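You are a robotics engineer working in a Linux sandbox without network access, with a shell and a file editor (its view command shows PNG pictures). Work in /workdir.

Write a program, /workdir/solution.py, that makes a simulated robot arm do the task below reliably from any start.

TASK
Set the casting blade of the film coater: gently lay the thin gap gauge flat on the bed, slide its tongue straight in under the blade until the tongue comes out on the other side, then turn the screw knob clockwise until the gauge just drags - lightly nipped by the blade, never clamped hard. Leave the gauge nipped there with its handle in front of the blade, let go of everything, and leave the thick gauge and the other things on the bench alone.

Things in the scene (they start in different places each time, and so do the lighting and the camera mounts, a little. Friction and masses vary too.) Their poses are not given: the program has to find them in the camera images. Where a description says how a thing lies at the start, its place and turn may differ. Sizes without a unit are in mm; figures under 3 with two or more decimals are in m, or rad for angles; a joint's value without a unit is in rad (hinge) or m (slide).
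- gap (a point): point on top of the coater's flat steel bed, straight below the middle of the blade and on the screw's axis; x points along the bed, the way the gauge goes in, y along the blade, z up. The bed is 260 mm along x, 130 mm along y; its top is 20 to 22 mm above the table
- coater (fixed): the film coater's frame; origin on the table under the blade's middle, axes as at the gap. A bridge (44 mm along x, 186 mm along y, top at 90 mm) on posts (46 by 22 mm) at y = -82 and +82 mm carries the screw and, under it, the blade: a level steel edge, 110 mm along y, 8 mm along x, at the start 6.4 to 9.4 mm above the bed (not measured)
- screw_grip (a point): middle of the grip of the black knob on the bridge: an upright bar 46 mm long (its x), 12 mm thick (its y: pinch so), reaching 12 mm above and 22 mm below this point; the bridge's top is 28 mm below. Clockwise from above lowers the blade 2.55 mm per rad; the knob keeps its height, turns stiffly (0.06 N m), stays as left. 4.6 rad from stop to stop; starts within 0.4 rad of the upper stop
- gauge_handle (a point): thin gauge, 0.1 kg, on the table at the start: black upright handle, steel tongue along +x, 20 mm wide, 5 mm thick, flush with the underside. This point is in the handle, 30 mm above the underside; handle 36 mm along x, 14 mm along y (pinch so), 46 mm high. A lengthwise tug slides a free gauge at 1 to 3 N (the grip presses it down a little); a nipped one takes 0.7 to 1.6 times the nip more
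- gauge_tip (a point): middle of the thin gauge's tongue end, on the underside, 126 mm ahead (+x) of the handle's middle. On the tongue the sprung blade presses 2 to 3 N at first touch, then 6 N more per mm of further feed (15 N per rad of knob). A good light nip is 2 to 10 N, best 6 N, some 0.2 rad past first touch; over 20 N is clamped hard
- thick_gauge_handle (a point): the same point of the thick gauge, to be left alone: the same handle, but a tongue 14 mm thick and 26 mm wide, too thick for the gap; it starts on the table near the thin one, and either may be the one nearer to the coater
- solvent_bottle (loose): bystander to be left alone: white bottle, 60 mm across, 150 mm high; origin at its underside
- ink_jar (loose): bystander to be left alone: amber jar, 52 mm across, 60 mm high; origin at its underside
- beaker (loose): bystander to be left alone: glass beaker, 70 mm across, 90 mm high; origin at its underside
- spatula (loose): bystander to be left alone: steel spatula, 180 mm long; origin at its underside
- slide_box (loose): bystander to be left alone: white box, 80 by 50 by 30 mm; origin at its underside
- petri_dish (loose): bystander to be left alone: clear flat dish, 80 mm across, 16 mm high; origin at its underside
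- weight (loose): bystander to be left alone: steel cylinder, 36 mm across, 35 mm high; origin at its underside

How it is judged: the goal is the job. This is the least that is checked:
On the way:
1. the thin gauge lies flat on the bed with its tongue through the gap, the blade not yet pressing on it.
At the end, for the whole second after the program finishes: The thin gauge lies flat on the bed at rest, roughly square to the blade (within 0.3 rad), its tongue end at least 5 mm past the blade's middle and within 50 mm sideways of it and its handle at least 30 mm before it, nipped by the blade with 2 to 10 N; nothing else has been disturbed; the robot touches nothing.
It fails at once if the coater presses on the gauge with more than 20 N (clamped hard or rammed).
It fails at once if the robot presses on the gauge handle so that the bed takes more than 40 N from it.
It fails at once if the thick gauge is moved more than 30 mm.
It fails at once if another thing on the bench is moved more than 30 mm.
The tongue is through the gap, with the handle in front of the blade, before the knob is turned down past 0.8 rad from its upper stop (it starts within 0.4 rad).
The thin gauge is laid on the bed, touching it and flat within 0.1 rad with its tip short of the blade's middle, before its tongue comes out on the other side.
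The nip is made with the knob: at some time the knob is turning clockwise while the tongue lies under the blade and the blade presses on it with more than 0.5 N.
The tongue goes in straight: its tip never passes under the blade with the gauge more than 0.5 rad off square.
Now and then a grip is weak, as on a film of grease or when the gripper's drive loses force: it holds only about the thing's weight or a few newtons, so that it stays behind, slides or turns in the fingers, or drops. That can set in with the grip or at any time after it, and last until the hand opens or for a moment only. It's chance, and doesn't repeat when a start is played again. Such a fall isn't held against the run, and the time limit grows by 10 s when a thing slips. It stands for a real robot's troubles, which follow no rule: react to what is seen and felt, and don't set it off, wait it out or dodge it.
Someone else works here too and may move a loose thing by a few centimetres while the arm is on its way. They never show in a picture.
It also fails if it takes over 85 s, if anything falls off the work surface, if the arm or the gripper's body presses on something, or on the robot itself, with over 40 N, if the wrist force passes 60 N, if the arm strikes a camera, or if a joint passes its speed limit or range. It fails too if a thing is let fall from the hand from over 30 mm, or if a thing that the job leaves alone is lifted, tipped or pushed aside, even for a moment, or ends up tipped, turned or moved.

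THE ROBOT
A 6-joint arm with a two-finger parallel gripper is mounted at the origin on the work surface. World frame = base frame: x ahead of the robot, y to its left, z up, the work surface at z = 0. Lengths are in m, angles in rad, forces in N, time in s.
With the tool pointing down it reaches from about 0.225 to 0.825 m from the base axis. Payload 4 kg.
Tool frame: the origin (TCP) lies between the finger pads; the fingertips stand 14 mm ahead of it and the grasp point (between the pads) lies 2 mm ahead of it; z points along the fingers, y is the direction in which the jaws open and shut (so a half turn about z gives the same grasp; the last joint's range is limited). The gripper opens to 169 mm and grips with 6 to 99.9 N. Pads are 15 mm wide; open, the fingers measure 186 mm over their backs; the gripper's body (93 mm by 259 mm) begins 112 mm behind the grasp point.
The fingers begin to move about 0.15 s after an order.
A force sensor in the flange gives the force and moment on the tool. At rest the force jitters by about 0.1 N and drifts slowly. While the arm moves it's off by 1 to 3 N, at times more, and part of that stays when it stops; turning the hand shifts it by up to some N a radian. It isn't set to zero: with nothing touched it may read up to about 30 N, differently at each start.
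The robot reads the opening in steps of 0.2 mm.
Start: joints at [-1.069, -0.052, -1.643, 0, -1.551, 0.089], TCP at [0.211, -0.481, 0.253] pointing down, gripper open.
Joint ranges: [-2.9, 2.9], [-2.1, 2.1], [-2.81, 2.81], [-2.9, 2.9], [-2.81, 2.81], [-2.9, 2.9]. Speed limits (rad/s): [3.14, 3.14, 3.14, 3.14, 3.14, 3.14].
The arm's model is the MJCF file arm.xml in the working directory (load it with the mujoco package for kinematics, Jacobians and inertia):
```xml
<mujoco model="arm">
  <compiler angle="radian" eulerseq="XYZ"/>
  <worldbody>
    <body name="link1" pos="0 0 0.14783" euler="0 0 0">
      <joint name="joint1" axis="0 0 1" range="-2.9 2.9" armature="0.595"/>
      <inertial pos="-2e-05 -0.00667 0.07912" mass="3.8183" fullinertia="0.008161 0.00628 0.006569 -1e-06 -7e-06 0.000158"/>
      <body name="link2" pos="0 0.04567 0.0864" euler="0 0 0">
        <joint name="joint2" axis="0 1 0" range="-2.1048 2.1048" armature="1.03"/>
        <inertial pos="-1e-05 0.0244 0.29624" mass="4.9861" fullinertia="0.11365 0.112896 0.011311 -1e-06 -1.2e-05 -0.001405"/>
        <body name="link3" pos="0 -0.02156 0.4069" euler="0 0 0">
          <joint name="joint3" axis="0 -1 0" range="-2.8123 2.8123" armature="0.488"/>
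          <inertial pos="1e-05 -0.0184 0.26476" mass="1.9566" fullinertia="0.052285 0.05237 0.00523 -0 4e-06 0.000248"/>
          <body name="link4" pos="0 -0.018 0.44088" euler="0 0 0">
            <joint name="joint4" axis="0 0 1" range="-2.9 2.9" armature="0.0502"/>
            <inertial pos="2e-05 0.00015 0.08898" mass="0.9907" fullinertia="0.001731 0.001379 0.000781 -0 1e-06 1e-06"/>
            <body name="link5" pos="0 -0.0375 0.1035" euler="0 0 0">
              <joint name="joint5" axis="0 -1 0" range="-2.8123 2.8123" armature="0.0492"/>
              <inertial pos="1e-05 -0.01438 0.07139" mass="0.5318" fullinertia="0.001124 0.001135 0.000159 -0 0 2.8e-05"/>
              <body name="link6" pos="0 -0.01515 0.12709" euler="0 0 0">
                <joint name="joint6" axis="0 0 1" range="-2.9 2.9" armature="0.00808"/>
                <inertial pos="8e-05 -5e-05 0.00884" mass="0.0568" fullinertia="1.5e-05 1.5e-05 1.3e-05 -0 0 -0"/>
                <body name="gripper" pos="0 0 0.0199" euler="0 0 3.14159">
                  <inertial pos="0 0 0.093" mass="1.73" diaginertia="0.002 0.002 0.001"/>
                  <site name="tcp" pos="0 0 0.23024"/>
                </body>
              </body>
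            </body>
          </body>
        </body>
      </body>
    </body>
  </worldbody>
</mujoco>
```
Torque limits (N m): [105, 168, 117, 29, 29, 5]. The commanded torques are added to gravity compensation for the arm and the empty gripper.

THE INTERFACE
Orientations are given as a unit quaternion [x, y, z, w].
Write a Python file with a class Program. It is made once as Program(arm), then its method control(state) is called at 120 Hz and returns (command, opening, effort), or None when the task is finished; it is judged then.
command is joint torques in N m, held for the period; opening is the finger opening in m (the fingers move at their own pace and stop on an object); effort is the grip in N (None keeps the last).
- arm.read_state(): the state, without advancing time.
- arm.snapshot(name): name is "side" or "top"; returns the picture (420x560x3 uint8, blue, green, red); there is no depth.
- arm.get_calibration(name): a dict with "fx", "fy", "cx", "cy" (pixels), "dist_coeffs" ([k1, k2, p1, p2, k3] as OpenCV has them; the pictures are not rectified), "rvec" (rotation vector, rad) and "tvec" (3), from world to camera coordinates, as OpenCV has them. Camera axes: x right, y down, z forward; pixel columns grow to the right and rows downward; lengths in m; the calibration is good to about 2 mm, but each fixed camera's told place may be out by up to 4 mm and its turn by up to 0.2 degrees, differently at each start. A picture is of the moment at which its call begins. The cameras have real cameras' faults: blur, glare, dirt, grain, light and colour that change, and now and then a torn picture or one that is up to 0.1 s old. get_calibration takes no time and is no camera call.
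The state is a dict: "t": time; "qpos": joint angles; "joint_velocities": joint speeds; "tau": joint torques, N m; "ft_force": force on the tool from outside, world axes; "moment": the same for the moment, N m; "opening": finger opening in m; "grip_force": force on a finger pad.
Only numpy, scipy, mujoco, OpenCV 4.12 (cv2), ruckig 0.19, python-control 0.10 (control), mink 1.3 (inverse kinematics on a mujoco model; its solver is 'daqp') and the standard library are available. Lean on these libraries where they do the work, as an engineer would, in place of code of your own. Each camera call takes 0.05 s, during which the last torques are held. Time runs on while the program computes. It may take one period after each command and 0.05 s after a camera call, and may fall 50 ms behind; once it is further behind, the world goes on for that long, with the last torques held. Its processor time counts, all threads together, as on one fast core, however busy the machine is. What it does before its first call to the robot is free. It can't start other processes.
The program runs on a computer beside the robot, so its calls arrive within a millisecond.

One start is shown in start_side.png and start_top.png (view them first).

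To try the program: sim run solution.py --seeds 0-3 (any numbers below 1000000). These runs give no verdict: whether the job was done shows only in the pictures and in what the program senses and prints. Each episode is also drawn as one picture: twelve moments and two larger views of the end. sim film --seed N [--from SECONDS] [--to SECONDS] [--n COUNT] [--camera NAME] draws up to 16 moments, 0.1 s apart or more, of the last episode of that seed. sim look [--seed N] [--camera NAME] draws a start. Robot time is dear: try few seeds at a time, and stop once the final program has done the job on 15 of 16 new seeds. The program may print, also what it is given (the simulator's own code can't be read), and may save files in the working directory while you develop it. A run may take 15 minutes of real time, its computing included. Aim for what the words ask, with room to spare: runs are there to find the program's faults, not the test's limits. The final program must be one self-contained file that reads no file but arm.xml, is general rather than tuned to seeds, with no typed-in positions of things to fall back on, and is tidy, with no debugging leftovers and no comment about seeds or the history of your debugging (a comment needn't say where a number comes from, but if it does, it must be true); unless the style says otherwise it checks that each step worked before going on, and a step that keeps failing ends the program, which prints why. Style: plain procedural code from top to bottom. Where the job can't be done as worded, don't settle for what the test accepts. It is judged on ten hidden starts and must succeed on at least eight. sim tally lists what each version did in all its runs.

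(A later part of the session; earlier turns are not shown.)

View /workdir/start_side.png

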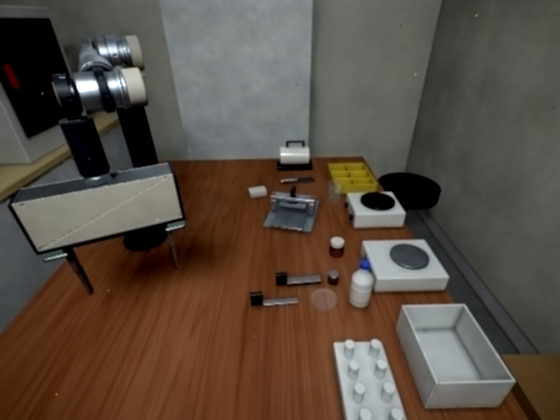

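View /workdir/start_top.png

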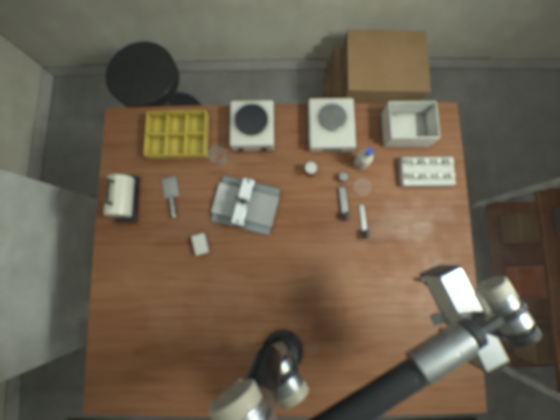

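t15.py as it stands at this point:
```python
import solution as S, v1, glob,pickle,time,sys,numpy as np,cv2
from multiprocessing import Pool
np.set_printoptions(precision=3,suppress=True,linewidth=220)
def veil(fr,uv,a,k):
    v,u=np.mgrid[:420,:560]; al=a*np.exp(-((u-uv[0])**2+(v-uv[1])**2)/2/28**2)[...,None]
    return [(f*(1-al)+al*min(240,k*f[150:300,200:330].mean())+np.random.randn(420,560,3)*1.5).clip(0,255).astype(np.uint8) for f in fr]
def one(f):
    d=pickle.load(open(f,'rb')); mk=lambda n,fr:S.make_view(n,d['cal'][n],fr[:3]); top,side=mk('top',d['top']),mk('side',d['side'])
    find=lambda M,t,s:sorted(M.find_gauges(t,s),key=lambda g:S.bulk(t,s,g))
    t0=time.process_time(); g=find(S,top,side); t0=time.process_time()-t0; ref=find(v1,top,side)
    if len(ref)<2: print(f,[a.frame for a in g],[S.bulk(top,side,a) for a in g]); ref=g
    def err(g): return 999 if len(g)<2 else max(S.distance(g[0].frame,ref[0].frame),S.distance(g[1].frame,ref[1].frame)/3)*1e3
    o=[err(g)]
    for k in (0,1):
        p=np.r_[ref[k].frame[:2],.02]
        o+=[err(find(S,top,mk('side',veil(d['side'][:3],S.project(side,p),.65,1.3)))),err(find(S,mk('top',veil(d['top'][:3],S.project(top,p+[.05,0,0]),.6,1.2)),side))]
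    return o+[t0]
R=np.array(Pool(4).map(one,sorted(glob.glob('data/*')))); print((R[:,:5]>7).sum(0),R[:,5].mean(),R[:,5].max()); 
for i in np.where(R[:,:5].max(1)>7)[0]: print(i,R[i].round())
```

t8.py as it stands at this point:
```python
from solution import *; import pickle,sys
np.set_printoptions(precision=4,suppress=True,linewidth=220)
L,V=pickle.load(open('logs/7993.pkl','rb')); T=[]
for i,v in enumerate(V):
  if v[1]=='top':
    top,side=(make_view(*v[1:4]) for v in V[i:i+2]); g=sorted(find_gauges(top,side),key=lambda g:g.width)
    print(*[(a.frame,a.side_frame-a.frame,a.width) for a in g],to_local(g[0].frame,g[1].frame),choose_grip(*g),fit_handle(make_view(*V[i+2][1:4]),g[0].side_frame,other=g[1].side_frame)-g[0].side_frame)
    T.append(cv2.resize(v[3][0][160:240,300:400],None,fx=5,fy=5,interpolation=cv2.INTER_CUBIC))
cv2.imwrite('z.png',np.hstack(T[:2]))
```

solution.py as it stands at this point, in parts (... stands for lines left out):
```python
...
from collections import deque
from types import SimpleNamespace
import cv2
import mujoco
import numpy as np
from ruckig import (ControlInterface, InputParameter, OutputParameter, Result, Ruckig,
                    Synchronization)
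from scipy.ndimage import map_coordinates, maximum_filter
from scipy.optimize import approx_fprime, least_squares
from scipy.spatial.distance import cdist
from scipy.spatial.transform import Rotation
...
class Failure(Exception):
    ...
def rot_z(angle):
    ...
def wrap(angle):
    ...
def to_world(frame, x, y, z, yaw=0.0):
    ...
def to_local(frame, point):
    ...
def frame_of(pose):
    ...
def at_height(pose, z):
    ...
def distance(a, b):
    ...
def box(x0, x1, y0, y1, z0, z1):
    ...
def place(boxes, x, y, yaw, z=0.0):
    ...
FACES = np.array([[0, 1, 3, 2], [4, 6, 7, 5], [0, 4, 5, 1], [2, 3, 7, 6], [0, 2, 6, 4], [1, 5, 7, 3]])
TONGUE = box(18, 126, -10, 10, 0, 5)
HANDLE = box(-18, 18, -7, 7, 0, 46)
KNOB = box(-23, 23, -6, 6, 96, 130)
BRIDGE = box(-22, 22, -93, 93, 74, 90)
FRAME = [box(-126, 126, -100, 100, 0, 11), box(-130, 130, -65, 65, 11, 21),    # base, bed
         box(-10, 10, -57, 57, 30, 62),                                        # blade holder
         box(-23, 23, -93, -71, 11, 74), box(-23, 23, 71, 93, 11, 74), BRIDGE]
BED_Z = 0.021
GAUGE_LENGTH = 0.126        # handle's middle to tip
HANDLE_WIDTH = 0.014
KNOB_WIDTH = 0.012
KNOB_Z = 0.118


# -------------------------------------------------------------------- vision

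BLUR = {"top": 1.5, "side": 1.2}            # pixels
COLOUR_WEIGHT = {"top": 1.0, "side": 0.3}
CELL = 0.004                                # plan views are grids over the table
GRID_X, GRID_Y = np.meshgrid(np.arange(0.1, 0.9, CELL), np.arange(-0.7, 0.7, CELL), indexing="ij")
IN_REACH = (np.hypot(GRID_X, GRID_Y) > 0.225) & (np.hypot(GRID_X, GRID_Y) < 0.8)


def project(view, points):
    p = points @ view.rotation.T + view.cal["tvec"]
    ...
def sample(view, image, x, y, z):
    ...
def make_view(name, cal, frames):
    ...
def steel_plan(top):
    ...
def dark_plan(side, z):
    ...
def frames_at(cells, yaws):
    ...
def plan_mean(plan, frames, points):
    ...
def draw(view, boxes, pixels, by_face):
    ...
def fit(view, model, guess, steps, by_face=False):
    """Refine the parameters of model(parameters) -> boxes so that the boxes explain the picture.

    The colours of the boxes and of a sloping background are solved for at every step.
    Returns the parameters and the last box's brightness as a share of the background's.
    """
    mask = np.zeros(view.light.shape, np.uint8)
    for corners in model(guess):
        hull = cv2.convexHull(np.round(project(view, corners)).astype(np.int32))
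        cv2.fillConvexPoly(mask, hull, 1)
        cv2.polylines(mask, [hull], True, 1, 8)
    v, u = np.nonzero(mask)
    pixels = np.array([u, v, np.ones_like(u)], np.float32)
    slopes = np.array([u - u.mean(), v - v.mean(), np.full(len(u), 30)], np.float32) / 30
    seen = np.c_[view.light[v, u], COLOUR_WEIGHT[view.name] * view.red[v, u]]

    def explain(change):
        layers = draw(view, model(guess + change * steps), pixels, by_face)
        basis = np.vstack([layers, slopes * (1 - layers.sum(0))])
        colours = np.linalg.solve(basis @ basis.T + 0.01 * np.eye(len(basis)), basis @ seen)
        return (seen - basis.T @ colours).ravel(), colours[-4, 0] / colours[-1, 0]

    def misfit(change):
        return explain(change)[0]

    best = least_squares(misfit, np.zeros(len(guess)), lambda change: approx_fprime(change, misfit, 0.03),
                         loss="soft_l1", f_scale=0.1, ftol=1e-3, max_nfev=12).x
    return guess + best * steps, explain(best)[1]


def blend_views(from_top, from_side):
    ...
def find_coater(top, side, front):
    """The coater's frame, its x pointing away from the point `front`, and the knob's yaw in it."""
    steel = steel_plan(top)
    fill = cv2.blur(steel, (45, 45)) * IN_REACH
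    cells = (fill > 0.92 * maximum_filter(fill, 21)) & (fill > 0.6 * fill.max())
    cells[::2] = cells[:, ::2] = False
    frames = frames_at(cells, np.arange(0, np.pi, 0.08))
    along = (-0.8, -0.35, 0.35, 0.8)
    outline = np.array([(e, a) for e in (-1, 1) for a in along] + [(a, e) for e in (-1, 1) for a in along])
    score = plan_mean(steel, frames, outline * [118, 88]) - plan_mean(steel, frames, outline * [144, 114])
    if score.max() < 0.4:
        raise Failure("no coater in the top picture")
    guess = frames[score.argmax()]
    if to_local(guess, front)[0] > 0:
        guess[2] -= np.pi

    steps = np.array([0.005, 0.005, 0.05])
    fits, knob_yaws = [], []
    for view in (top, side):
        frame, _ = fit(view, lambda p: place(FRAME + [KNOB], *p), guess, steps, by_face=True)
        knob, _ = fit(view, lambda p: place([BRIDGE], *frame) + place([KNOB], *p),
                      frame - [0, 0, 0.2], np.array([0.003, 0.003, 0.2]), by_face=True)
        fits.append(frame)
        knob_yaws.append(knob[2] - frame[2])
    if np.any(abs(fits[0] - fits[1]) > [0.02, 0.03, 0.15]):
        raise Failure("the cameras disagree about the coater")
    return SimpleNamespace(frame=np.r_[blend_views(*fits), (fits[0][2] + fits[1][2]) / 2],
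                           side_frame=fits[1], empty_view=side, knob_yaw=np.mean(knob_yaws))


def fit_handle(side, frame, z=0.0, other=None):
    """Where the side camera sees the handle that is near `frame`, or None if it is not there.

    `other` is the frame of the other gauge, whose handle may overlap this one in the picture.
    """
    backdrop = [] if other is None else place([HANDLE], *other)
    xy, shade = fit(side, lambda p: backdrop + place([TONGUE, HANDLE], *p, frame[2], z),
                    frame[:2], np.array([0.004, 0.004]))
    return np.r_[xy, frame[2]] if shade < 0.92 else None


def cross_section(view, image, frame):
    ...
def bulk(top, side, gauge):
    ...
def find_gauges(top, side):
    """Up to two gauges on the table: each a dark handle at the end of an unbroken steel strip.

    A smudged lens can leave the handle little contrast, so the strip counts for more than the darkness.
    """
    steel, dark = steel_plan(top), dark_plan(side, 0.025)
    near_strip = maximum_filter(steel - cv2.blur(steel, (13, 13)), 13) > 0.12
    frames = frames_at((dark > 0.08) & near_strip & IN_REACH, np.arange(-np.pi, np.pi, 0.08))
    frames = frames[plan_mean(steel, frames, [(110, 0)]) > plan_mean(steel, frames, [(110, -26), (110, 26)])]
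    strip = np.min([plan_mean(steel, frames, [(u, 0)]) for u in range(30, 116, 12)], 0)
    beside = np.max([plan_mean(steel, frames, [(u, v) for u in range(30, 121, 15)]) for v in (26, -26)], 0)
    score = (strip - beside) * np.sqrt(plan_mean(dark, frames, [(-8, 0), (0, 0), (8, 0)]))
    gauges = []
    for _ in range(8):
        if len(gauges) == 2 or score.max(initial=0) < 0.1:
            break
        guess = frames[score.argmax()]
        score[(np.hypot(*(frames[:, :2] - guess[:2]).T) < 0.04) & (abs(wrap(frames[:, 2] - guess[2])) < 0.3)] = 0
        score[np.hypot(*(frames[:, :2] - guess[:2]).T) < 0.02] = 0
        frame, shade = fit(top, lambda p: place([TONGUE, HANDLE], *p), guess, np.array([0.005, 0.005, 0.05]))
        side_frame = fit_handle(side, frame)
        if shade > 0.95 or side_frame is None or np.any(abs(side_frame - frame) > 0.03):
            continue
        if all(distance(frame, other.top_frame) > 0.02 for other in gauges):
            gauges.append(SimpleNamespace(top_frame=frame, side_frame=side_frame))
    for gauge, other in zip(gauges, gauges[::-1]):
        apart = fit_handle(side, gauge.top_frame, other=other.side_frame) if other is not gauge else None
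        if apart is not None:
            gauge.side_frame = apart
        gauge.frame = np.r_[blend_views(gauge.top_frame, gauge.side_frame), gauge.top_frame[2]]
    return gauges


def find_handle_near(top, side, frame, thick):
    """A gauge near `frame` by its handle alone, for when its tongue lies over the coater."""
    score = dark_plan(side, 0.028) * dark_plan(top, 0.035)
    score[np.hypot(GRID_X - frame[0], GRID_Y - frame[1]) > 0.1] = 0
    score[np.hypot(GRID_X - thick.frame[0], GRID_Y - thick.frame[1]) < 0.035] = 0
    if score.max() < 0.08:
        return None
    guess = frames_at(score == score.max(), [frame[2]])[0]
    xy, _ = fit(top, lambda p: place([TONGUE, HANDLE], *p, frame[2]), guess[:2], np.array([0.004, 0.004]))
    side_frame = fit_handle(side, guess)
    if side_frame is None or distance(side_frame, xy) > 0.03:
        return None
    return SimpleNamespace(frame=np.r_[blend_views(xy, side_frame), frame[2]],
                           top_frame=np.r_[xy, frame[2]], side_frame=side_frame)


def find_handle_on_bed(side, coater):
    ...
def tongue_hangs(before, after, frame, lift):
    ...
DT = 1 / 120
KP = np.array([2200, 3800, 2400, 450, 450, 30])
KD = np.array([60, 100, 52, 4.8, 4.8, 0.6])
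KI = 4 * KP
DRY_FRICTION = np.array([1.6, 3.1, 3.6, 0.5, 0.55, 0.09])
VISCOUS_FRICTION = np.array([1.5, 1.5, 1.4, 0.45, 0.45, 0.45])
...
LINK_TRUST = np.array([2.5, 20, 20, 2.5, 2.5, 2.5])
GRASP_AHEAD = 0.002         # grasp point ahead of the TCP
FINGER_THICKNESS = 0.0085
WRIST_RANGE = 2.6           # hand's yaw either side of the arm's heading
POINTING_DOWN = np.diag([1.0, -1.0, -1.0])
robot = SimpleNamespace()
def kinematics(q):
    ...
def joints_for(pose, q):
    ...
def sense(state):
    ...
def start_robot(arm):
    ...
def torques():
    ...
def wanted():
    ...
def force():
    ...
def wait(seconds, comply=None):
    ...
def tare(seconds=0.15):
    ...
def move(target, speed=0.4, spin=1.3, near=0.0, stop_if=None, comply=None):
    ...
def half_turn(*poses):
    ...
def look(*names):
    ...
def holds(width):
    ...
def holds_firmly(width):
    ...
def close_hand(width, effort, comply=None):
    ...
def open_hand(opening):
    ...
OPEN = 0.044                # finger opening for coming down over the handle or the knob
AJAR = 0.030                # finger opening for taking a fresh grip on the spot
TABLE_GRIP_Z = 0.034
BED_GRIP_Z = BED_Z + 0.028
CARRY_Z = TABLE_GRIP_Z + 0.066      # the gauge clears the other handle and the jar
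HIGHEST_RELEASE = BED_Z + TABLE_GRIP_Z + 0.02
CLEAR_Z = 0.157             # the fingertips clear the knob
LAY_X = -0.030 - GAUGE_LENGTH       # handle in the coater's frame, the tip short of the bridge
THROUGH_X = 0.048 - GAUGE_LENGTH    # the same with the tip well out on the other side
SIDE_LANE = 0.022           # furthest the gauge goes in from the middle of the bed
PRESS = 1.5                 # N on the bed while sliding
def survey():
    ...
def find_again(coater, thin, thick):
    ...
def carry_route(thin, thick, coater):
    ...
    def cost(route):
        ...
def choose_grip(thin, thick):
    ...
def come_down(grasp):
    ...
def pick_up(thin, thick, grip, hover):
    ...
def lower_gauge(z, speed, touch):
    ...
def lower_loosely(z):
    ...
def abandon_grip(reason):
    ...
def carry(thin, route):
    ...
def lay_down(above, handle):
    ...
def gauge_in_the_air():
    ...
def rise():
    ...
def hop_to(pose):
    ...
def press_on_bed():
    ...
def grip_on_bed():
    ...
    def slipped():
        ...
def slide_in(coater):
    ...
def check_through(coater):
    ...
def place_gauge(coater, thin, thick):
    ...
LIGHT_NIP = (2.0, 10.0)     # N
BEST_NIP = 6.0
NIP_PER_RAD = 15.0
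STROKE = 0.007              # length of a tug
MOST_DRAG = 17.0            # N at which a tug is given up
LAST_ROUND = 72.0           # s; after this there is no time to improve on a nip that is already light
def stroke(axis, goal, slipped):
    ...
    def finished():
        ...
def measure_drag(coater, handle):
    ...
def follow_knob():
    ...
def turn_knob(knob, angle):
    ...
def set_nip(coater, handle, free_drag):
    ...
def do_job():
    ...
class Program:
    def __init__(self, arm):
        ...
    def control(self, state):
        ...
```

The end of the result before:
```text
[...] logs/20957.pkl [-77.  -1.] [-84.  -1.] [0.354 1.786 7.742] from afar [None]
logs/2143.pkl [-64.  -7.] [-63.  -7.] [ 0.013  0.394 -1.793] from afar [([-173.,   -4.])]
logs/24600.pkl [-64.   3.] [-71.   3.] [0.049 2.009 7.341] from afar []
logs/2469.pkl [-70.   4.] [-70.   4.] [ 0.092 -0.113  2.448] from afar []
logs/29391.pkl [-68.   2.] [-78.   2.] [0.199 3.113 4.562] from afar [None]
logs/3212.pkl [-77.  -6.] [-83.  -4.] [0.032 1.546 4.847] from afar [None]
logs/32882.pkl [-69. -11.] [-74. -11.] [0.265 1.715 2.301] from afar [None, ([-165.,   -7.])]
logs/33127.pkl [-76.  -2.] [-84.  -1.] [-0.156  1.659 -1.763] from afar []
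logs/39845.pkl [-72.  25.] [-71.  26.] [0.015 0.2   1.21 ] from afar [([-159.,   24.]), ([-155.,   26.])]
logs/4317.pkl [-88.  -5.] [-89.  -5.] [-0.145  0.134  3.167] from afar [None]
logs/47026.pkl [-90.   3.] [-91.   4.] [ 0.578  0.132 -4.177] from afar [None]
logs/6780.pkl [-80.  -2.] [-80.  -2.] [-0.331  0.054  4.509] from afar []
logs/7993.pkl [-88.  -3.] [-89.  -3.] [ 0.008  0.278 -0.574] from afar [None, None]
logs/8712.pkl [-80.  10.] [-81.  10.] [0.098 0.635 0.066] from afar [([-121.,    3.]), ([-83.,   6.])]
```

```bash
cd /workdir; cat > t17.py <<'E'
import solution as S, v1, glob,pickle,numpy as np
exec(open('t15.py').read().split('def one')[0])
F=sorted(glob.glob('data/*')); f0=S.fit; T=[]
for i,k,cam in ((0,0,'side'),(0,0,'top'),(51,0,'top'),(1,1,'side'),(2,1,'side'),(3,0,'side'),(25,0,'top'),(43,0,'top'),(49,1,'side')):
    d=pickle.load(open(F[i],'rb')); mk=lambda n,fr:S.make_view(n,d['cal'][n],fr[:3]); V={n:mk(n,d[n]) for n in('top','side')}
    ref=sorted(v1.find_gauges(*V.values()),key=lambda g:S.bulk(*V.values(),g)); p=np.r_[ref[k].frame[:2],.02]
    V[cam]=mk(cam,veil(d[cam][:3],S.project(V[cam],p+[.05*(cam=='top'),0,0]),.65 if cam=='side' else .6,1.3 if cam=='side' else 1.2))
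    print('==',i,k,cam,[r.frame for r in ref])
    def f(v,m,g,*a,**kw): r=f0(v,m,g,*a,**kw); print('   ',v.name,g,r[0],round(r[1],2),end='\n' if v.name=='side' else ''); return r
    S.fit=f; g=S.find_gauges(*V.values()); S.fit=f0; print([S.bulk(*V.values(),a) for a in g])
E
OPENBLAS_NUM_THREADS=1 python t17.py | sed 's/array//g;s/np.float..//g'
```

```text
== 0 0 side [([ 0.424, -0.269,  0.543]), ([ 0.518, -0.288,  0.307])]
    top [ 0.52  -0.292  0.378] [ 0.52  -0.29   0.307] 0.7    side [ 0.52 -0.29] [ 0.516 -0.282] 0.64
    top [ 0.692 -0.204 -2.582] [ 0.698 -0.214 -2.661] 0.48    side [ 0.698 -0.214] [ 0.689 -0.203] 0.26
    side [ 0.52 -0.29] [ 0.517 -0.282] 0.58
    side [ 0.698 -0.214] [ 0.689 -0.203] 0.27
[(3.7382205), (3.600179)]
== 0 0 top [([ 0.424, -0.269,  0.543]), ([ 0.518, -0.288,  0.307])]
    top [ 0.52  -0.284  0.298] [ 0.521 -0.289  0.299] 0.88    side [ 0.521 -0.289] [ 0.516 -0.284] 0.24
    top [ 0.692 -0.204 -2.582] [ 0.699 -0.213 -2.663] 0.51    side [ 0.699 -0.213] [ 0.688 -0.204] 0.27
    side [ 0.521 -0.289] [ 0.516 -0.284] 0.23
    side [ 0.699 -0.213] [ 0.689 -0.203] 0.28
[(3.7522519), (3.610127)]
== 51 0 top [([ 0.49 , -0.302,  0.197]), ([ 0.564, -0.214,  0.019])]
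    top [ 0.564 -0.22   0.058] [ 0.566 -0.215  0.022] 0.88    side [ 0.566 -0.215] [ 0.564 -0.21 ] 0.3
    top [ 0.716 -0.208 -3.062] [ 0.716 -0.204 -3.039] 0.59    side [ 0.716 -0.204] [ 0.712 -0.199] 0.52
    side [ 0.566 -0.215] [ 0.565 -0.21 ] 0.31
    side [ 0.716 -0.204] [ 0.712 -0.199] 0.48
[(3.804134), (3.6632454)]
== 1 1 side [([ 0.394, -0.296, -0.191]), ([ 0.509, -0.381, -0.405])]
    top [ 0.392 -0.292 -0.182] [ 0.391 -0.292 -0.192] 0.6    side [ 0.391 -0.292] [ 0.397 -0.303] 0.38
    top [ 0.512 -0.388 -0.342] [ 0.507 -0.381 -0.402] 0.68    side [ 0.507 -0.381] [ 0.51 -0.38] 0.95
    top [ 0.628 -0.448  2.538] [ 0.642 -0.437  2.762] 1.01    side [ 0.642 -0.437] [ 0.646 -0.436] 0.99
    top [ 0.396 -0.316  0.138] [ 0.391 -0.291 -0.205] 0.6    side [ 0.391 -0.291] [ 0.397 -0.303] 0.38
    top [ 0.504 -0.408 -0.022] [ 0.508 -0.38  -0.418] 0.64    side [ 0.508 -0.38 ] [ 0.511 -0.379] 0.96
    top [0.632 0.412 1.098] [0.624 0.412 0.971] 0.86    side [0.624 0.412] [0.619 0.398] 0.79
    side [ 0.391 -0.292] [ 0.397 -0.304] 0.39
    side [0.624 0.412] [0.609 0.39 ] 0.64
[(3.2779682), (3.7047443)]
== 2 1 side [([ 0.487, -0.264, -0.013]), ([ 0.481, -0.351,  0.042])]
    top [ 0.484 -0.26  -0.022] [ 0.487 -0.262 -0.013] 0.69    side [ 0.487 -0.262] [ 0.486 -0.269] 0.76
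    top [ 0.632 -0.256 -3.062] [ 0.633 -0.264 -3.159] 1.03    side [ 0.633 -0.264] [ 0.629 -0.27 ] 0.92
    top [ 0.48  -0.352  0.058] [ 0.481 -0.352  0.04 ] 0.75    side [ 0.481 -0.352] [ 0.481 -0.348] 0.95
    top [ 0.596 -0.34  -2.982] [ 0.627 -0.344 -3.072] 1.57    side [ 0.627 -0.344] [ 0.64  -0.341] 1.81
    top [ 0.644  0.468 -2.822] [ 0.638  0.48  -2.657] 1.23    side [0.638 0.48 ] [0.629 0.465] 1.13
    top [ 0.488 -0.284  0.298] [ 0.487 -0.261 -0.022] 0.69    side [ 0.487 -0.261] [ 0.486 -0.268] 0.76
    top [0.528 0.404 0.778] [0.543 0.425 0.658] 0.99    side [0.543 0.425] [0.503 0.386] 1.09
    top [ 0.484 -0.372  0.378] [ 0.481 -0.352  0.035] 0.75    side [ 0.481 -0.352] [ 0.481 -0.348] 0.95
[(3.401043)]
== 3 0 side [([ 0.489, -0.293, -0.207]), ([ 0.494, -0.237,  0.185])]
    top [ 0.492 -0.236  0.138] [ 0.495 -0.241  0.187] 0.76    side [ 0.495 -0.241] [ 0.493 -0.23 ] 0.89
    top [ 0.484 -0.288 -0.262] [ 0.488 -0.293 -0.207] 0.76    side [ 0.488 -0.293] [ 0.488 -0.291] 0.93
    top [ 0.5   -0.256  0.458] [ 0.494 -0.239  0.174] 0.83    side [ 0.494 -0.239] [ 0.493 -0.228] 0.89
    top [ 0.62  -0.332  2.778] [ 0.63  -0.323  2.934] 1.16    side [ 0.63  -0.323] [ 0.625 -0.319] 0.78
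    top [ 0.492 -0.312  0.058] [ 0.489 -0.292 -0.216] 0.74    side [ 0.489 -0.292] [ 0.488 -0.29 ] 0.93
    top [ 0.496 -0.212 -0.182] [ 0.495 -0.24   0.177] 0.72    side [ 0.495 -0.24 ] [ 0.493 -0.229] 0.89
    top [0.528 0.596 1.018] [0.535 0.63  0.926] 0.3    side [0.535 0.63 ] [0.543 0.583] 0.08
[(3.6643476)]
== 25 0 top [([ 0.499, -0.187,  0.087]), ([ 0.46 , -0.375,  0.33 ])]
    top [ 0.464 -0.376  0.458] [ 0.461 -0.372  0.323] 0.78    side [ 0.461 -0.372] [ 0.459 -0.38 ] 0.43
    top [ 0.472  0.396 -0.022] [ 0.485  0.409 -0.139] 0.86    side [0.485 0.409] [0.474 0.394] 0.93
    top [ 0.46  -0.356  0.138] [ 0.462 -0.373  0.326] 0.78    side [ 0.462 -0.373] [ 0.459 -0.379] 0.43
    top [0.568 0.352 0.618] [0.556 0.36  0.395] 0.81    side [0.556 0.36 ] [0.557 0.361] 1.02
[(3.526015)]
== 43 0 top [([ 0.394, -0.171, -0.134]), ([ 0.477, -0.395,  0.088])]
    top [ 0.476 -0.4    0.138] [ 0.474 -0.397  0.087] 0.78    side [ 0.474 -0.397] [ 0.479 -0.389] 0.31
    top [ 0.692 -0.236 -0.102] [ 0.695 -0.247 -0.095] 0.89    side [ 0.695 -0.247] [ 0.689 -0.229] 0.36
    side [ 0.474 -0.397] [ 0.479 -0.389] 0.36
    side [ 0.695 -0.247] [ 0.683 -0.245] 0.39
[(3.7246337), (3.6277034)]
== 49 1 side [([ 0.566, -0.159, -0.007]), ([ 0.455, -0.374,  0.102])]
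    top [ 0.564 -0.156 -0.022] [ 0.569 -0.157 -0.007] 0.71    side [ 0.569 -0.157] [ 0.564 -0.161] 0.14
    top [ 0.456 -0.376  0.138] [ 0.458 -0.376  0.102] 0.76    side [ 0.458 -0.376] [ 0.451 -0.369] 0.95
    top [ 0.716 -0.152 -3.062] [ 0.716 -0.158 -3.139] 1.03    side [ 0.716 -0.158] [ 0.712 -0.155] 0.83
    top [ 0.568 -0.18   0.298] [ 0.569 -0.157 -0.012] 0.71    side [ 0.569 -0.157] [ 0.564 -0.161] 0.14
    top [ 0.676 -0.144 -2.982] [ 0.715 -0.157 -3.14 ] 1.07    side [ 0.715 -0.157] [ 0.712 -0.156] 0.87
    top [ 0.572 -0.132 -0.342] [ 0.569 -0.158  0.002] 0.72    side [ 0.569 -0.158] [ 0.564 -0.162] 0.14
    top [ 0.716 -0.176  2.858] [ 0.716 -0.157  3.146] 1.0    side [ 0.716 -0.157] [ 0.712 -0.155] 0.82
    top [ 0.588 -0.372  3.098] [ 0.605 -0.361  3.256] 1.09    side [ 0.605 -0.361] [ 0.58  -0.341] 0.68
[(3.3926547)]
```

```bash
cd /workdir; python - <<'E'
s=open('solution.py').read()
def rep(a,b):
    global s
    assert s.count(a)>=1,a
    s=s.replace(a,b)
rep('''    Returns the parameters and the last box's brightness as a share of the background's.
''','''    Returns the parameters, the last box's brightness as a share of the background's, and
    the share of the picture's contrast that is left unexplained.
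''')
rep('''    return guess + best * steps, explain(best)[1]
''','''    left, shade = explain(best)
    contrast = np.linalg.lstsq(slopes.T, seen)[1].sum()
    return guess + best * steps, shade, left @ left / contrast
''')
rep("frame, _ = fit(view, lambda p: place(FRAME","frame, *_ = fit(view, lambda p: place(FRAME")
rep('''knob, _ = fit(view, lambda p: place([BRIDGE], *frame) + place([KNOB], *p),
                      frame''','''knob, *_ = fit(view, lambda p: place([BRIDGE], *frame) + place([KNOB], *p),
                       frame''')
rep('''xy, shade = fit(side, lambda p: backdrop + place([TONGUE, HANDLE], *p, frame[2], z),
                    frame''','''xy, shade, _ = fit(side, lambda p: backdrop + place([TONGUE, HANDLE], *p, frame[2], z),
                       frame''')
rep("xy, _ = fit(top","xy, *_ = fit(top")
rep("shade < 0.92 else","shade < 0.98 else")
a=s.index("    gauges = []\n    for _ in range(8)"); b=s.index("    for gauge, other in zip(gauges")
s=s[:a]+'''    fits = []
    while len(fits) < 6 and score.max(initial=0) > 0.07:
        guess = frames[score.argmax()]
        away = np.hypot(*(frames[:, :2] - guess[:2]).T)
        score[(away < 0.02) | (away < 0.04) & (abs(wrap(frames[:, 2] - guess[2])) < 0.3)] = 0
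        fits.append(fit(top, lambda p: place([TONGUE, HANDLE], *p), guess, np.array([0.005, 0.005, 0.05])))
    gauges = []
    for frame, shade, unexplained in sorted(fits, key=lambda result: result[2]):
        if len(gauges) == 2 or unexplained > MOST_UNEXPLAINED:
            break
        if shade < 1 and all(distance(frame, other.top_frame) > 0.02 for other in gauges):
            side_frame = fit_handle(side, frame)
            if side_frame is not None and distance(side_frame, frame) < 0.03:
                gauges.append(SimpleNamespace(top_frame=frame, side_frame=side_frame))
'''+s[b:]
rep("CELL = 0.004  ","MOST_UNEXPLAINED = 0.9\nCELL = 0.004  ")
open('solution.py','w').write(s)
E
cat > t18.py <<'E'
import solution as S, v1, glob,pickle,numpy as np
from multiprocessing import Pool
exec(open('t15.py').read().split('def one')[0])
f0=S.fit
def run(top,side):
    R=[]
    def f(v,m,g,*a,**kw):
        r=f0(v,m,g,*a,**kw)
        if v.name=='top': R.append(r)
        return r
    S.fit=f; S.find_gauges(top,side); S.fit=f0; return R
def one(f):
    d=pickle.load(open(f,'rb')); mk=lambda n,fr:S.make_view(n,d['cal'][n],fr[:3]); top,side=mk('top',d['top']),mk('side',d['side'])
    ref=v1.find_gauges(top,side); ref=ref if len(ref)==2 else S.find_gauges(top,side); o=[]
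    for t in (top,mk('top',veil(d['top'][:3],S.project(top,np.r_[ref[0].frame[:2],.02]+[.05,0,0]),.6,1.2))):
        R=run(t,side); real=lambda r,g:S.distance(r[0],g.top_frame)<.012 and abs(S.wrap(r[0][2]-g.frame[2]))<.2
        o+=[max(min([r[2] for r in R if real(r,g)]+[9]) for g in ref),min([r[2] for r in R if r[1]<1 and min(S.distance(r[0],g.top_frame) for g in ref)>.02]+[9])]
    return o
R=np.array(Pool(4).map(one,sorted(glob.glob('data/*')))); print('worst real',np.sort(R[:,0])[-8:],np.sort(R[:,2])[-8:]); print('best false',np.sort(R[:,1])[:8],np.sort(R[:,3])[:8])
L,V=pickle.load(open('logs/7993.pkl','rb'))
for i,v in enumerate(V):
    if v[1]=='top': print([(r[0],round(r[2],2)) for r in run(*(S.make_view(*v[1:4]) for v in V[i:i+2]))])
E
OPENBLAS_NUM_THREADS=1 python t18.py | sed 's/array//g;s/np.float..//g'
```

```text
worst real [0.271 0.278 0.287 0.288 0.291 0.306 0.316 0.346] [0.303 0.304 0.314 0.323 0.331 0.335 0.341 9.   ]
best false [0.261 0.364 0.376 0.402 0.405 0.488 0.525 0.543] [0.118 0.125 0.129 0.179 0.242 0.265 0.337 0.366]
[(([ 0.495, -0.241,  0.188]), (0.18)), (([ 0.489, -0.293, -0.209]), (0.09)), (([ 0.494, -0.24 ,  0.175]), (0.21)), (([ 0.489, -0.292, -0.219]), (0.08)), (([ 0.495, -0.24 ,  0.18 ]), (0.17)), (([ 0.63 , -0.323,  2.93 ]), (0.26))]
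[(([ 0.495, -0.241,  0.2  ]), (0.22)), (([ 0.477, -0.271, -0.223]), (0.13)), (([ 0.493, -0.24 ,  0.188]), (0.34)), (([ 0.495, -0.24 ,  0.179]), (0.18)), (([ 0.477, -0.27 , -0.236]), (0.07)), (([ 0.476, -0.272, -0.213]), (0.24))]
[(([ 0.476, -0.275, -0.217]), (0.11)), (([ 0.495, -0.242,  0.199]), (0.2)), (([ 0.493, -0.239,  0.184]), (0.33)), (([ 0.475, -0.275, -0.214]), (0.23)), (([ 0.495, -0.24 ,  0.178]), (0.18)), (([ 0.477, -0.273, -0.233]), (0.07))]
```

```bash
cd /workdir; python - <<'E'
s=open('solution.py').read()
a=s.index("    fits = []\n    while len(fits)"); b=s.index("    for gauge, other in zip(gauges")
s=s[:a]+'''    middles = frames[:, :2] + 0.07 * np.c_[np.cos(frames[:, 2]), np.sin(frames[:, 2])]
    candidates = []
    while len(candidates) < 5 and score.max(initial=0) > 0.07:
        best = score.argmax()
        frame, shade, unexplained = fit(top, lambda p: place([TONGUE, HANDLE], *p), frames[best],
                                        np.array([0.005, 0.005, 0.05]))
        candidates.append((score[best] / unexplained, frame, shade < 1 and unexplained < 0.45))
        score[np.hypot(*(middles - middles[best]).T) < 0.028] = 0
    gauges = []
    for _, frame, plausible in sorted(candidates, key=lambda candidate: -candidate[0]):
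        if plausible and len(gauges) < 2 and all(distance(frame, other.top_frame) > 0.02 for other in gauges):
            side_frame = fit_handle(side, frame)
            if side_frame is not None and distance(side_frame, frame) < 0.03:
                gauges.append(SimpleNamespace(top_frame=frame, side_frame=side_frame))
'''+s[b:]
s=s.replace("MOST_UNEXPLAINED = 0.9\n","")
open('solution.py','w').write(s)
E
OPENBLAS_NUM_THREADS=1 python t15.py; cat > t19.py <<'E'
import solution as S, v1, glob,pickle,numpy as np
np.set_printoptions(precision=3,suppress=True,linewidth=220)
for f in sorted(glob.glob('logs/*')):
    L,V=pickle.load(open(f,'rb'))
    for i,v in enumerate(V):
        if v[1]=='top' and i:
            t,s=(S.make_view(*v[1:4]) for v in V[i:i+2]); print(f,[g.frame for g in S.find_gauges(t,s)],'old',[g.frame for g in v1.find_gauges(t,s)])
E
python t19.py | sed 's/array//g'
```

```text
data/u_30898.pkl [array([ 0.521, -0.167, -0.041]), array([ 0.367, -0.474, -0.382])] [np.float32(3.398208), np.float32(3.914487)]
[0 2 0 4 0] 0.8415594273396234 1.270152894999999
0 [  0.   0.   1. 999.   1.   1.]
44 [  0.   1.   0. 999.   0.   1.]
51 [ 0. 50.  0. 50.  1.  1.]
52 [  0. 999.   0. 999.   0.   1.]
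logs/14475.pkl [([ 0.363, -0.286, -0.017]), ([ 0.48 , -0.376,  0.139])] old [([ 0.48 , -0.376,  0.139]), ([ 0.363, -0.286, -0.017])]
logs/20957.pkl [([ 0.464, -0.213,  1.07 ]), ([ 0.518, -0.288,  0.307])] old [([ 0.464, -0.213,  1.07 ]), ([ 0.518, -0.288,  0.307])]
logs/2143.pkl [([ 0.509, -0.381, -0.401])] old [([ 0.509, -0.381, -0.405])]
logs/29391.pkl [([ 0.353, -0.305,  1.164]), ([ 0.52 , -0.427,  0.03 ])] old [([ 0.353, -0.305,  1.164]), ([ 0.52 , -0.427,  0.03 ])]
logs/3212.pkl [([ 0.43 , -0.345, -0.448]), ([ 0.489, -0.276, -0.123])] old [([ 0.489, -0.276, -0.123]), ([ 0.43 , -0.345, -0.448])]
logs/32882.pkl [([ 0.431, -0.355, -0.319]), ([ 0.527, -0.298,  0.099])] old [([ 0.431, -0.355, -0.319]), ([ 0.527, -0.298,  0.099])]
logs/32882.pkl [([ 0.527, -0.298,  0.094])] old [([ 0.527, -0.298,  0.094])]
logs/39845.pkl [([ 0.474, -0.236, -0.193])] old [([ 0.474, -0.236, -0.193])]
logs/39845.pkl [([ 0.474, -0.237, -0.188])] old [([ 0.474, -0.237, -0.188])]
logs/4317.pkl [([ 0.372, -0.299, -0.031]), ([ 0.466, -0.339, -0.408])] old [([ 0.466, -0.339, -0.408]), ([ 0.372, -0.299, -0.03 ])]
logs/47026.pkl [([ 0.397, -0.192, -0.105]), ([ 0.326, -0.376, -0.283])] old [([ 0.397, -0.192, -0.105]), ([ 0.325, -0.376, -0.285])]
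logs/7993.pkl [([ 0.478, -0.271, -0.223]), ([ 0.494, -0.238,  0.2  ])] old [([ 0.478, -0.271, -0.223]), ([ 0.494, -0.238,  0.2  ])]
logs/7993.pkl [([ 0.477, -0.274, -0.217]), ([ 0.494, -0.238,  0.199])] old [([ 0.477, -0.274, -0.217]), ([ 0.494, -0.238,  0.199])]
logs/8712.pkl [([ 0.482, -0.352,  0.041])] old [([ 0.482, -0.352,  0.041])]
logs/8712.pkl [([ 0.482, -0.352,  0.042])] old [([ 0.482, -0.352,  0.042])]
```

```bash
cd /workdir; awk 'length>120' solution.py; sim run solution.py --seeds 207,300-307 2>&1 | cut -c1-200
```

```text
seed 207: ran (42.48 s, 0.82 s of it while the program computed)
  peaks (forces smoothed over 0.04 s; joint_speed as a share of its limit): {'wrist_N': 8.75, 'joint_speed': 0.79}; upsets: ['gauge was moved 16 mm at 1.6 s']
  printed:
    Trying again: the gauge has been moved.
    Knob at 0.95 rad: 4.3 N of extra drag, nip 2.6 to 7.2 N.
    Knob at 1.02 rad: 6.0 N of extra drag, nip 3.7 to 8.5 N.
    Done: the gauge is nipped with about 5.4 N.
seed 300: ran (49.36 s, 0.79 s of it while the program computed)
  peaks (forces smoothed over 0.04 s; joint_speed as a share of its limit): {'wrist_N': 11.14, 'joint_speed': 0.77}; upsets: ['gauge was moved 15 mm at 1.4 s']
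  printed:
    Trying again: the gauge has been moved.
    Trying again: the grip gave way while lifting the gauge.
    Trying again: the grip slipped during a tug.
    Knob at 0.95 rad: 0.3 N of extra drag, nip 0.0 to 0.0 N.
    Knob at 1.35 rad: 5.8 N of extra drag, nip 3.2 to 8.5 N.
    Done: the gauge is nipped with about 5.4 N.
seed 301: ran (65.15 s, 0.53 s of it while the program computed)
  peaks (forces smoothed over 0.04 s; joint_speed as a share of its limit): {'wrist_N': 7.71, 'joint_speed': 0.78}; upsets: ['gauge was moved 23 mm at 1.3 s']
  printed:
    Trying again: the gauge has been moved.
    Knob at 0.95 rad: 0.3 N of extra drag, nip 0.0 to 0.0 N.
    Knob at 1.35 rad: 0.5 N of extra drag, nip 0.0 to 0.0 N.
    Knob at 1.75 rad: 5.1 N of extra drag, nip 2.9 to 8.0 N.
    Knob at 1.79 rad: 6.0 N of extra drag, nip 3.6 to 8.6 N.
    Done: the gauge is nipped with about 5.5 N.
seed 302: ran (44.34 s, 0.94 s of it while the program computed)
  peaks (forces smoothed over 0.04 s; joint_speed as a share of its limit): {'wrist_N': 10.85, 'joint_speed': 0.77}; upsets: ['gauge was moved 35 mm at 1.6 s']
  printed:
    Trying again: the gauge has been moved.
    Trying again: the grip slipped during a tug.
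    Knob at 0.95 rad: 0.5 N of extra drag, nip 0.0 to 0.0 N.
    Knob at 1.35 rad: 7.7 N of extra drag, nip 4.2 to 8.7 N.
    Done: the gauge is nipped with about 6.3 N.
seed 303: ran (49.46 s, 0.47 s of it while the program computed)
  peaks (forces smoothed over 0.04 s; joint_speed as a share of its limit): {'wrist_N': 9.27, 'joint_speed': 0.77}
  printed:
    Trying again: the grip slipped while sliding the gauge in.
    Knob at 0.95 rad: 0.5 N of extra drag, nip 0.0 to 0.0 N.
    Knob at 1.35 rad: -0.0 N of extra drag, nip 0.0 to 0.0 N.
    Knob at 1.75 rad: 6.8 N of extra drag, nip 3.7 to 8.7 N.
    Done: the gauge is nipped with about 5.9 N.
seed 304: ran (52.84 s, 0.25 s of it while the program computed)
  peaks (forces smoothed over 0.04 s; joint_speed as a share of its limit): {'wrist_N': 12.41, 'joint_speed': 0.77}
  printed:
    Knob at 0.95 rad: 0.1 N of extra drag, nip 0.0 to 0.0 N.
    Knob at 1.35 rad: 0.3 N of extra drag, nip 0.0 to 0.0 N.
    Trying again: the grip slipped during a tug.
    Trying again: the grip slipped during a tug.
    Knob at 1.75 rad: 9.5 N of extra drag, nip 5.2 to 8.8 N.
    Done: the gauge is nipped with about 7.0 N.
seed 305: ran (44.25 s, 0.69 s of it while the program computed)
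  peaks (forces smoothed over 0.04 s; joint_speed as a share of its limit): {'wrist_N': 11.65, 'joint_speed': 0.76}; upsets: ['gauge was moved 32 mm at 1.5 s']
  printed:
    Trying again: the gauge has been moved.
    Trying again: the grip slipped during a tug.
    Knob at 0.95 rad: 3.5 N of extra drag, nip 2.3 to 6.1 N.
    Knob at 1.07 rad: 7.8 N of extra drag, nip 4.1 to 8.0 N.
    Done: the gauge is nipped with about 5.0 N.
seed 306: ran (48.03 s, 0.82 s of it while the program computed)
  peaks (forces smoothed over 0.04 s; joint_speed as a share of its limit): {'wrist_N': 10.1, 'joint_speed': 0.78}; upsets: ['gauge was moved 31 mm at 1.5 s']
  printed:
    Trying again: the gauge has been moved.
    Trying again: the grip gave way while lifting the gauge.
    Knob at 0.95 rad: -0.1 N of extra drag, nip 0.0 to 0.0 N.
    Knob at 1.35 rad: 7.7 N of extra drag, nip 4.2 to 8.7 N.
    Done: the gauge is nipped with about 6.3 N.
seed 307: ran (50.74 s, 0.36 s of it while the program computed)
  peaks (forces smoothed over 0.04 s; joint_speed as a share of its limit): {'wrist_N': 8.69, 'joint_speed': 0.76}
  printed:
    Knob at 0.95 rad: 0.2 N of extra drag, nip 0.0 to 0.0 N.
    Knob at 1.35 rad: 5.3 N of extra drag, nip 2.9 to 8.1 N.
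    Knob at 1.38 rad: 6.1 N of extra drag, nip 3.6 to 8.7 N.
    Done: the gauge is nipped with about 5.5 N.
seed 207 drawn, picture: /workdir/pics/film_102_207.png
seed 300 drawn, picture: /workdir/pics/film_102_300.png
seed 301 drawn, picture: /workdir/pics/film_102_301.png
seed 302 drawn, picture: /workdir/pics/film_102_302.png
seed 303 drawn, picture: /workdir/pics/film_102_303.png
seed 304 drawn, picture: /workdir/pics/film_102_304.png
seed 305 drawn, picture: /workdir/pics/film_102_305.png
seed 306 drawn, picture: /workdir/pics/film_102_306.png
seed 307 drawn, picture: /workdir/pics/film_102_307.png
9 run
```

```bash
cd /workdir; sim run solution.py --seeds 308-315 2>&1 | cut -c1-200; sim tally | tail -4
```

View /workdir/pics/film_102_306.png

```text
seed 308: ran (62.26 s, 0.63 s of it while the program computed)
  peaks (forces smoothed over 0.04 s; joint_speed as a share of its limit): {'wrist_N': 13.18, 'joint_speed': 0.79}; upsets: ['gauge was moved 21 mm at 1.2 s']
  printed:
    Trying again: the gauge has been moved.
    Knob at 0.95 rad: 5.6 N of extra drag, nip 3.1 to 9.0 N.
    Knob at 0.94 rad: 6.0 N of extra drag, nip 3.3 to 9.0 N.
    Knob at 0.93 rad: 6.4 N of extra drag, nip 3.4 to 9.0 N.
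    Knob at 0.92 rad: 6.1 N of extra drag, nip 3.4 to 8.9 N.
    Done: the gauge is nipped with about 5.9 N.
seed 309: ran (38.81 s, 0.35 s of it while the program computed)
  peaks (forces smoothed over 0.04 s; joint_speed as a share of its limit): {'wrist_N': 14.26, 'joint_speed': 0.78}
  printed:
    Knob at 0.95 rad: -0.2 N of extra drag, nip 0.0 to 0.0 N.
    Knob at 1.35 rad: 8.9 N of extra drag, nip 4.8 to 8.8 N.
    Done: the gauge is nipped with about 6.7 N.
seed 310: ran (49.69 s, 0.49 s of it while the program computed)
  peaks (forces smoothed over 0.04 s; joint_speed as a share of its limit): {'wrist_N': 10.83, 'joint_speed': 0.77}
  printed:
    Trying again: the grip slipped during a tug.
    Knob at 0.95 rad: -0.2 N of extra drag, nip 0.0 to 0.0 N.
    Knob at 1.35 rad: 3.6 N of extra drag, nip 2.3 to 6.2 N.
    Knob at 1.47 rad: 5.9 N of extra drag, nip 4.0 to 8.2 N.
    Done: the gauge is nipped with about 5.5 N.
seed 311: ran (51.18 s, 0.55 s of it while the program computed)
  peaks (forces smoothed over 0.04 s; joint_speed as a share of its limit): {'wrist_N': 8.17, 'joint_speed': 0.78}
  printed:
    Trying again: the grip gave way while carrying the gauge.
    Trying again: the grip slipped during a tug.
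    Knob at 0.95 rad: 3.7 N of extra drag, nip 2.3 to 6.4 N.
    Knob at 1.06 rad: 5.7 N of extra drag, nip 3.9 to 8.2 N.
    Done: the gauge is nipped with about 5.5 N.
seed 312: ran (54.28 s, 0.82 s of it while the program computed)
  peaks (forces smoothed over 0.04 s; joint_speed as a share of its limit): {'wrist_N': 10.2, 'joint_speed': 0.79}; upsets: ['gauge was moved 31 mm at 1.8 s']
  printed:
    Trying again: the gauge has been moved.
    Knob at 0.95 rad: -0.3 N of extra drag, nip 0.0 to 0.0 N.
    Knob at 1.35 rad: 0.1 N of extra drag, nip 0.0 to 0.0 N.
    Trying again: the grip slipped during a tug.
    Knob at 1.75 rad: 6.9 N of extra drag, nip 3.8 to 8.7 N.
    Done: the gauge is nipped with about 5.9 N.
seed 313: ran (47.31 s, 0.45 s of it while the program computed)
  peaks (forces smoothed over 0.04 s; joint_speed as a share of its limit): {'wrist_N': 9.31, 'joint_speed': 0.79}; upsets: ['gauge was moved 16 mm at 1.2 s']
  printed:
    Trying again: the gauge has been moved.
    Trying again: the grip slipped while sliding the gauge in.
    Knob at 0.95 rad: 0.4 N of extra drag, nip 0.0 to 0.0 N.
    Knob at 1.35 rad: 7.0 N of extra drag, nip 3.9 to 8.7 N.
    Done: the gauge is nipped with about 6.0 N.
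seed 314: ran (45.82 s, 0.72 s of it while the program computed)
  peaks (forces smoothed over 0.04 s; joint_speed as a share of its limit): {'wrist_N': 8.13, 'joint_speed': 0.78}; upsets: ['gauge was moved 18 mm at 1.6 s']
  printed:
    Trying again: the gauge has been moved.
    Trying again: the grip slipped during a tug.
    Knob at 0.95 rad: 0.2 N of extra drag, nip 0.0 to 0.0 N.
    Knob at 1.35 rad: 5.3 N of extra drag, nip 3.0 to 8.2 N.
    Done: the gauge is nipped with about 5.0 N.
seed 315: ran (49.12 s, 0.38 s of it while the program computed)
  peaks (forces smoothed over 0.04 s; joint_speed as a share of its limit): {'wrist_N': 10.7, 'joint_speed': 0.77}
  printed:
    Knob at 0.95 rad: -0.5 N of extra drag, nip 0.0 to 0.0 N.
    Knob at 1.35 rad: -0.0 N of extra drag, nip 0.0 to 0.0 N.
    Knob at 1.75 rad: 7.4 N of extra drag, nip 4.0 to 8.7 N.
    Done: the gauge is nipped with about 6.1 N.
seed 308 drawn, picture: /workdir/pics/film_110_308.png
seed 309 drawn, picture: /workdir/pics/film_110_309.png
seed 310 drawn, picture: /workdir/pics/film_110_310.png
seed 311 drawn, picture: /workdir/pics/film_110_311.png
seed 312 drawn, picture: /workdir/pics/film_110_312.png
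seed 313 drawn, picture: /workdir/pics/film_110_313.png
seed 314 drawn, picture: /workdir/pics/film_110_314.png
seed 315 drawn, picture: /workdir/pics/film_110_315.png
8 run
version 11, grab.py: 40 runs, on seeds 100-139; peak wrist force 1 N, highest fall 0 mm, largest shift of a thing to be left alone 0 mm
version 12, solution.py: 8 runs, on seeds 200-207; peak wrist force 12 N, highest fall 0 mm, largest shift of a thing to be left alone 0 mm
version 13, grab.py: 1 runs, on seeds 207; peak wrist force 1 N, highest fall 0 mm, largest shift of a thing to be left alone 0 mm
version 14, solution.py as it stands: 17 runs, on seeds 207,300-315; peak wrist force 14 N, highest fall 0 mm, largest shift of a thing to be left alone 0 mm
```

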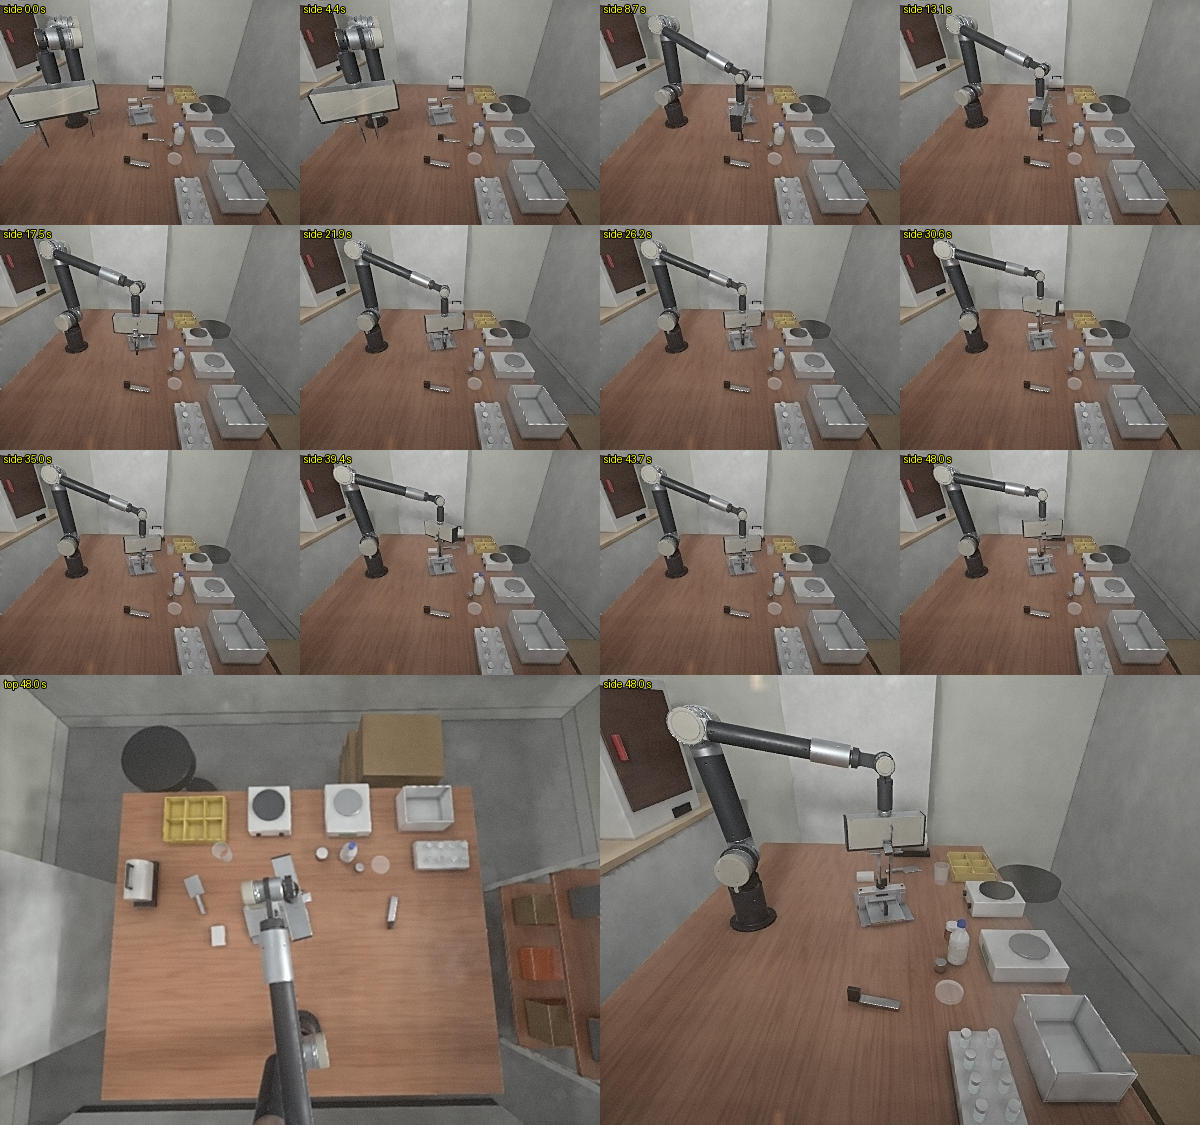

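```bash
cd /workdir; rm -rf t[0-9]*.py c1.* p1.py p2.py pl.py plot.py tg.py vw.py vis.py view.py z.py v1.py exp.py dev.py devtail.py inject.py grab.py z*.png p.png p2.png p3.png m_*.png rough.pkl data logs __pycache__; ls; grep -n -i -E "seed|debug" solution.py; sim tally | tail -1
```

```text
arm.xml
pics
solution.py
start_side.png
start_top.png
version 14, solution.py as it stands: 17 runs, on seeds 207,300-315; peak wrist force 14 N, highest fall 0 mm, largest shift of a thing to be left alone 0 mm
```

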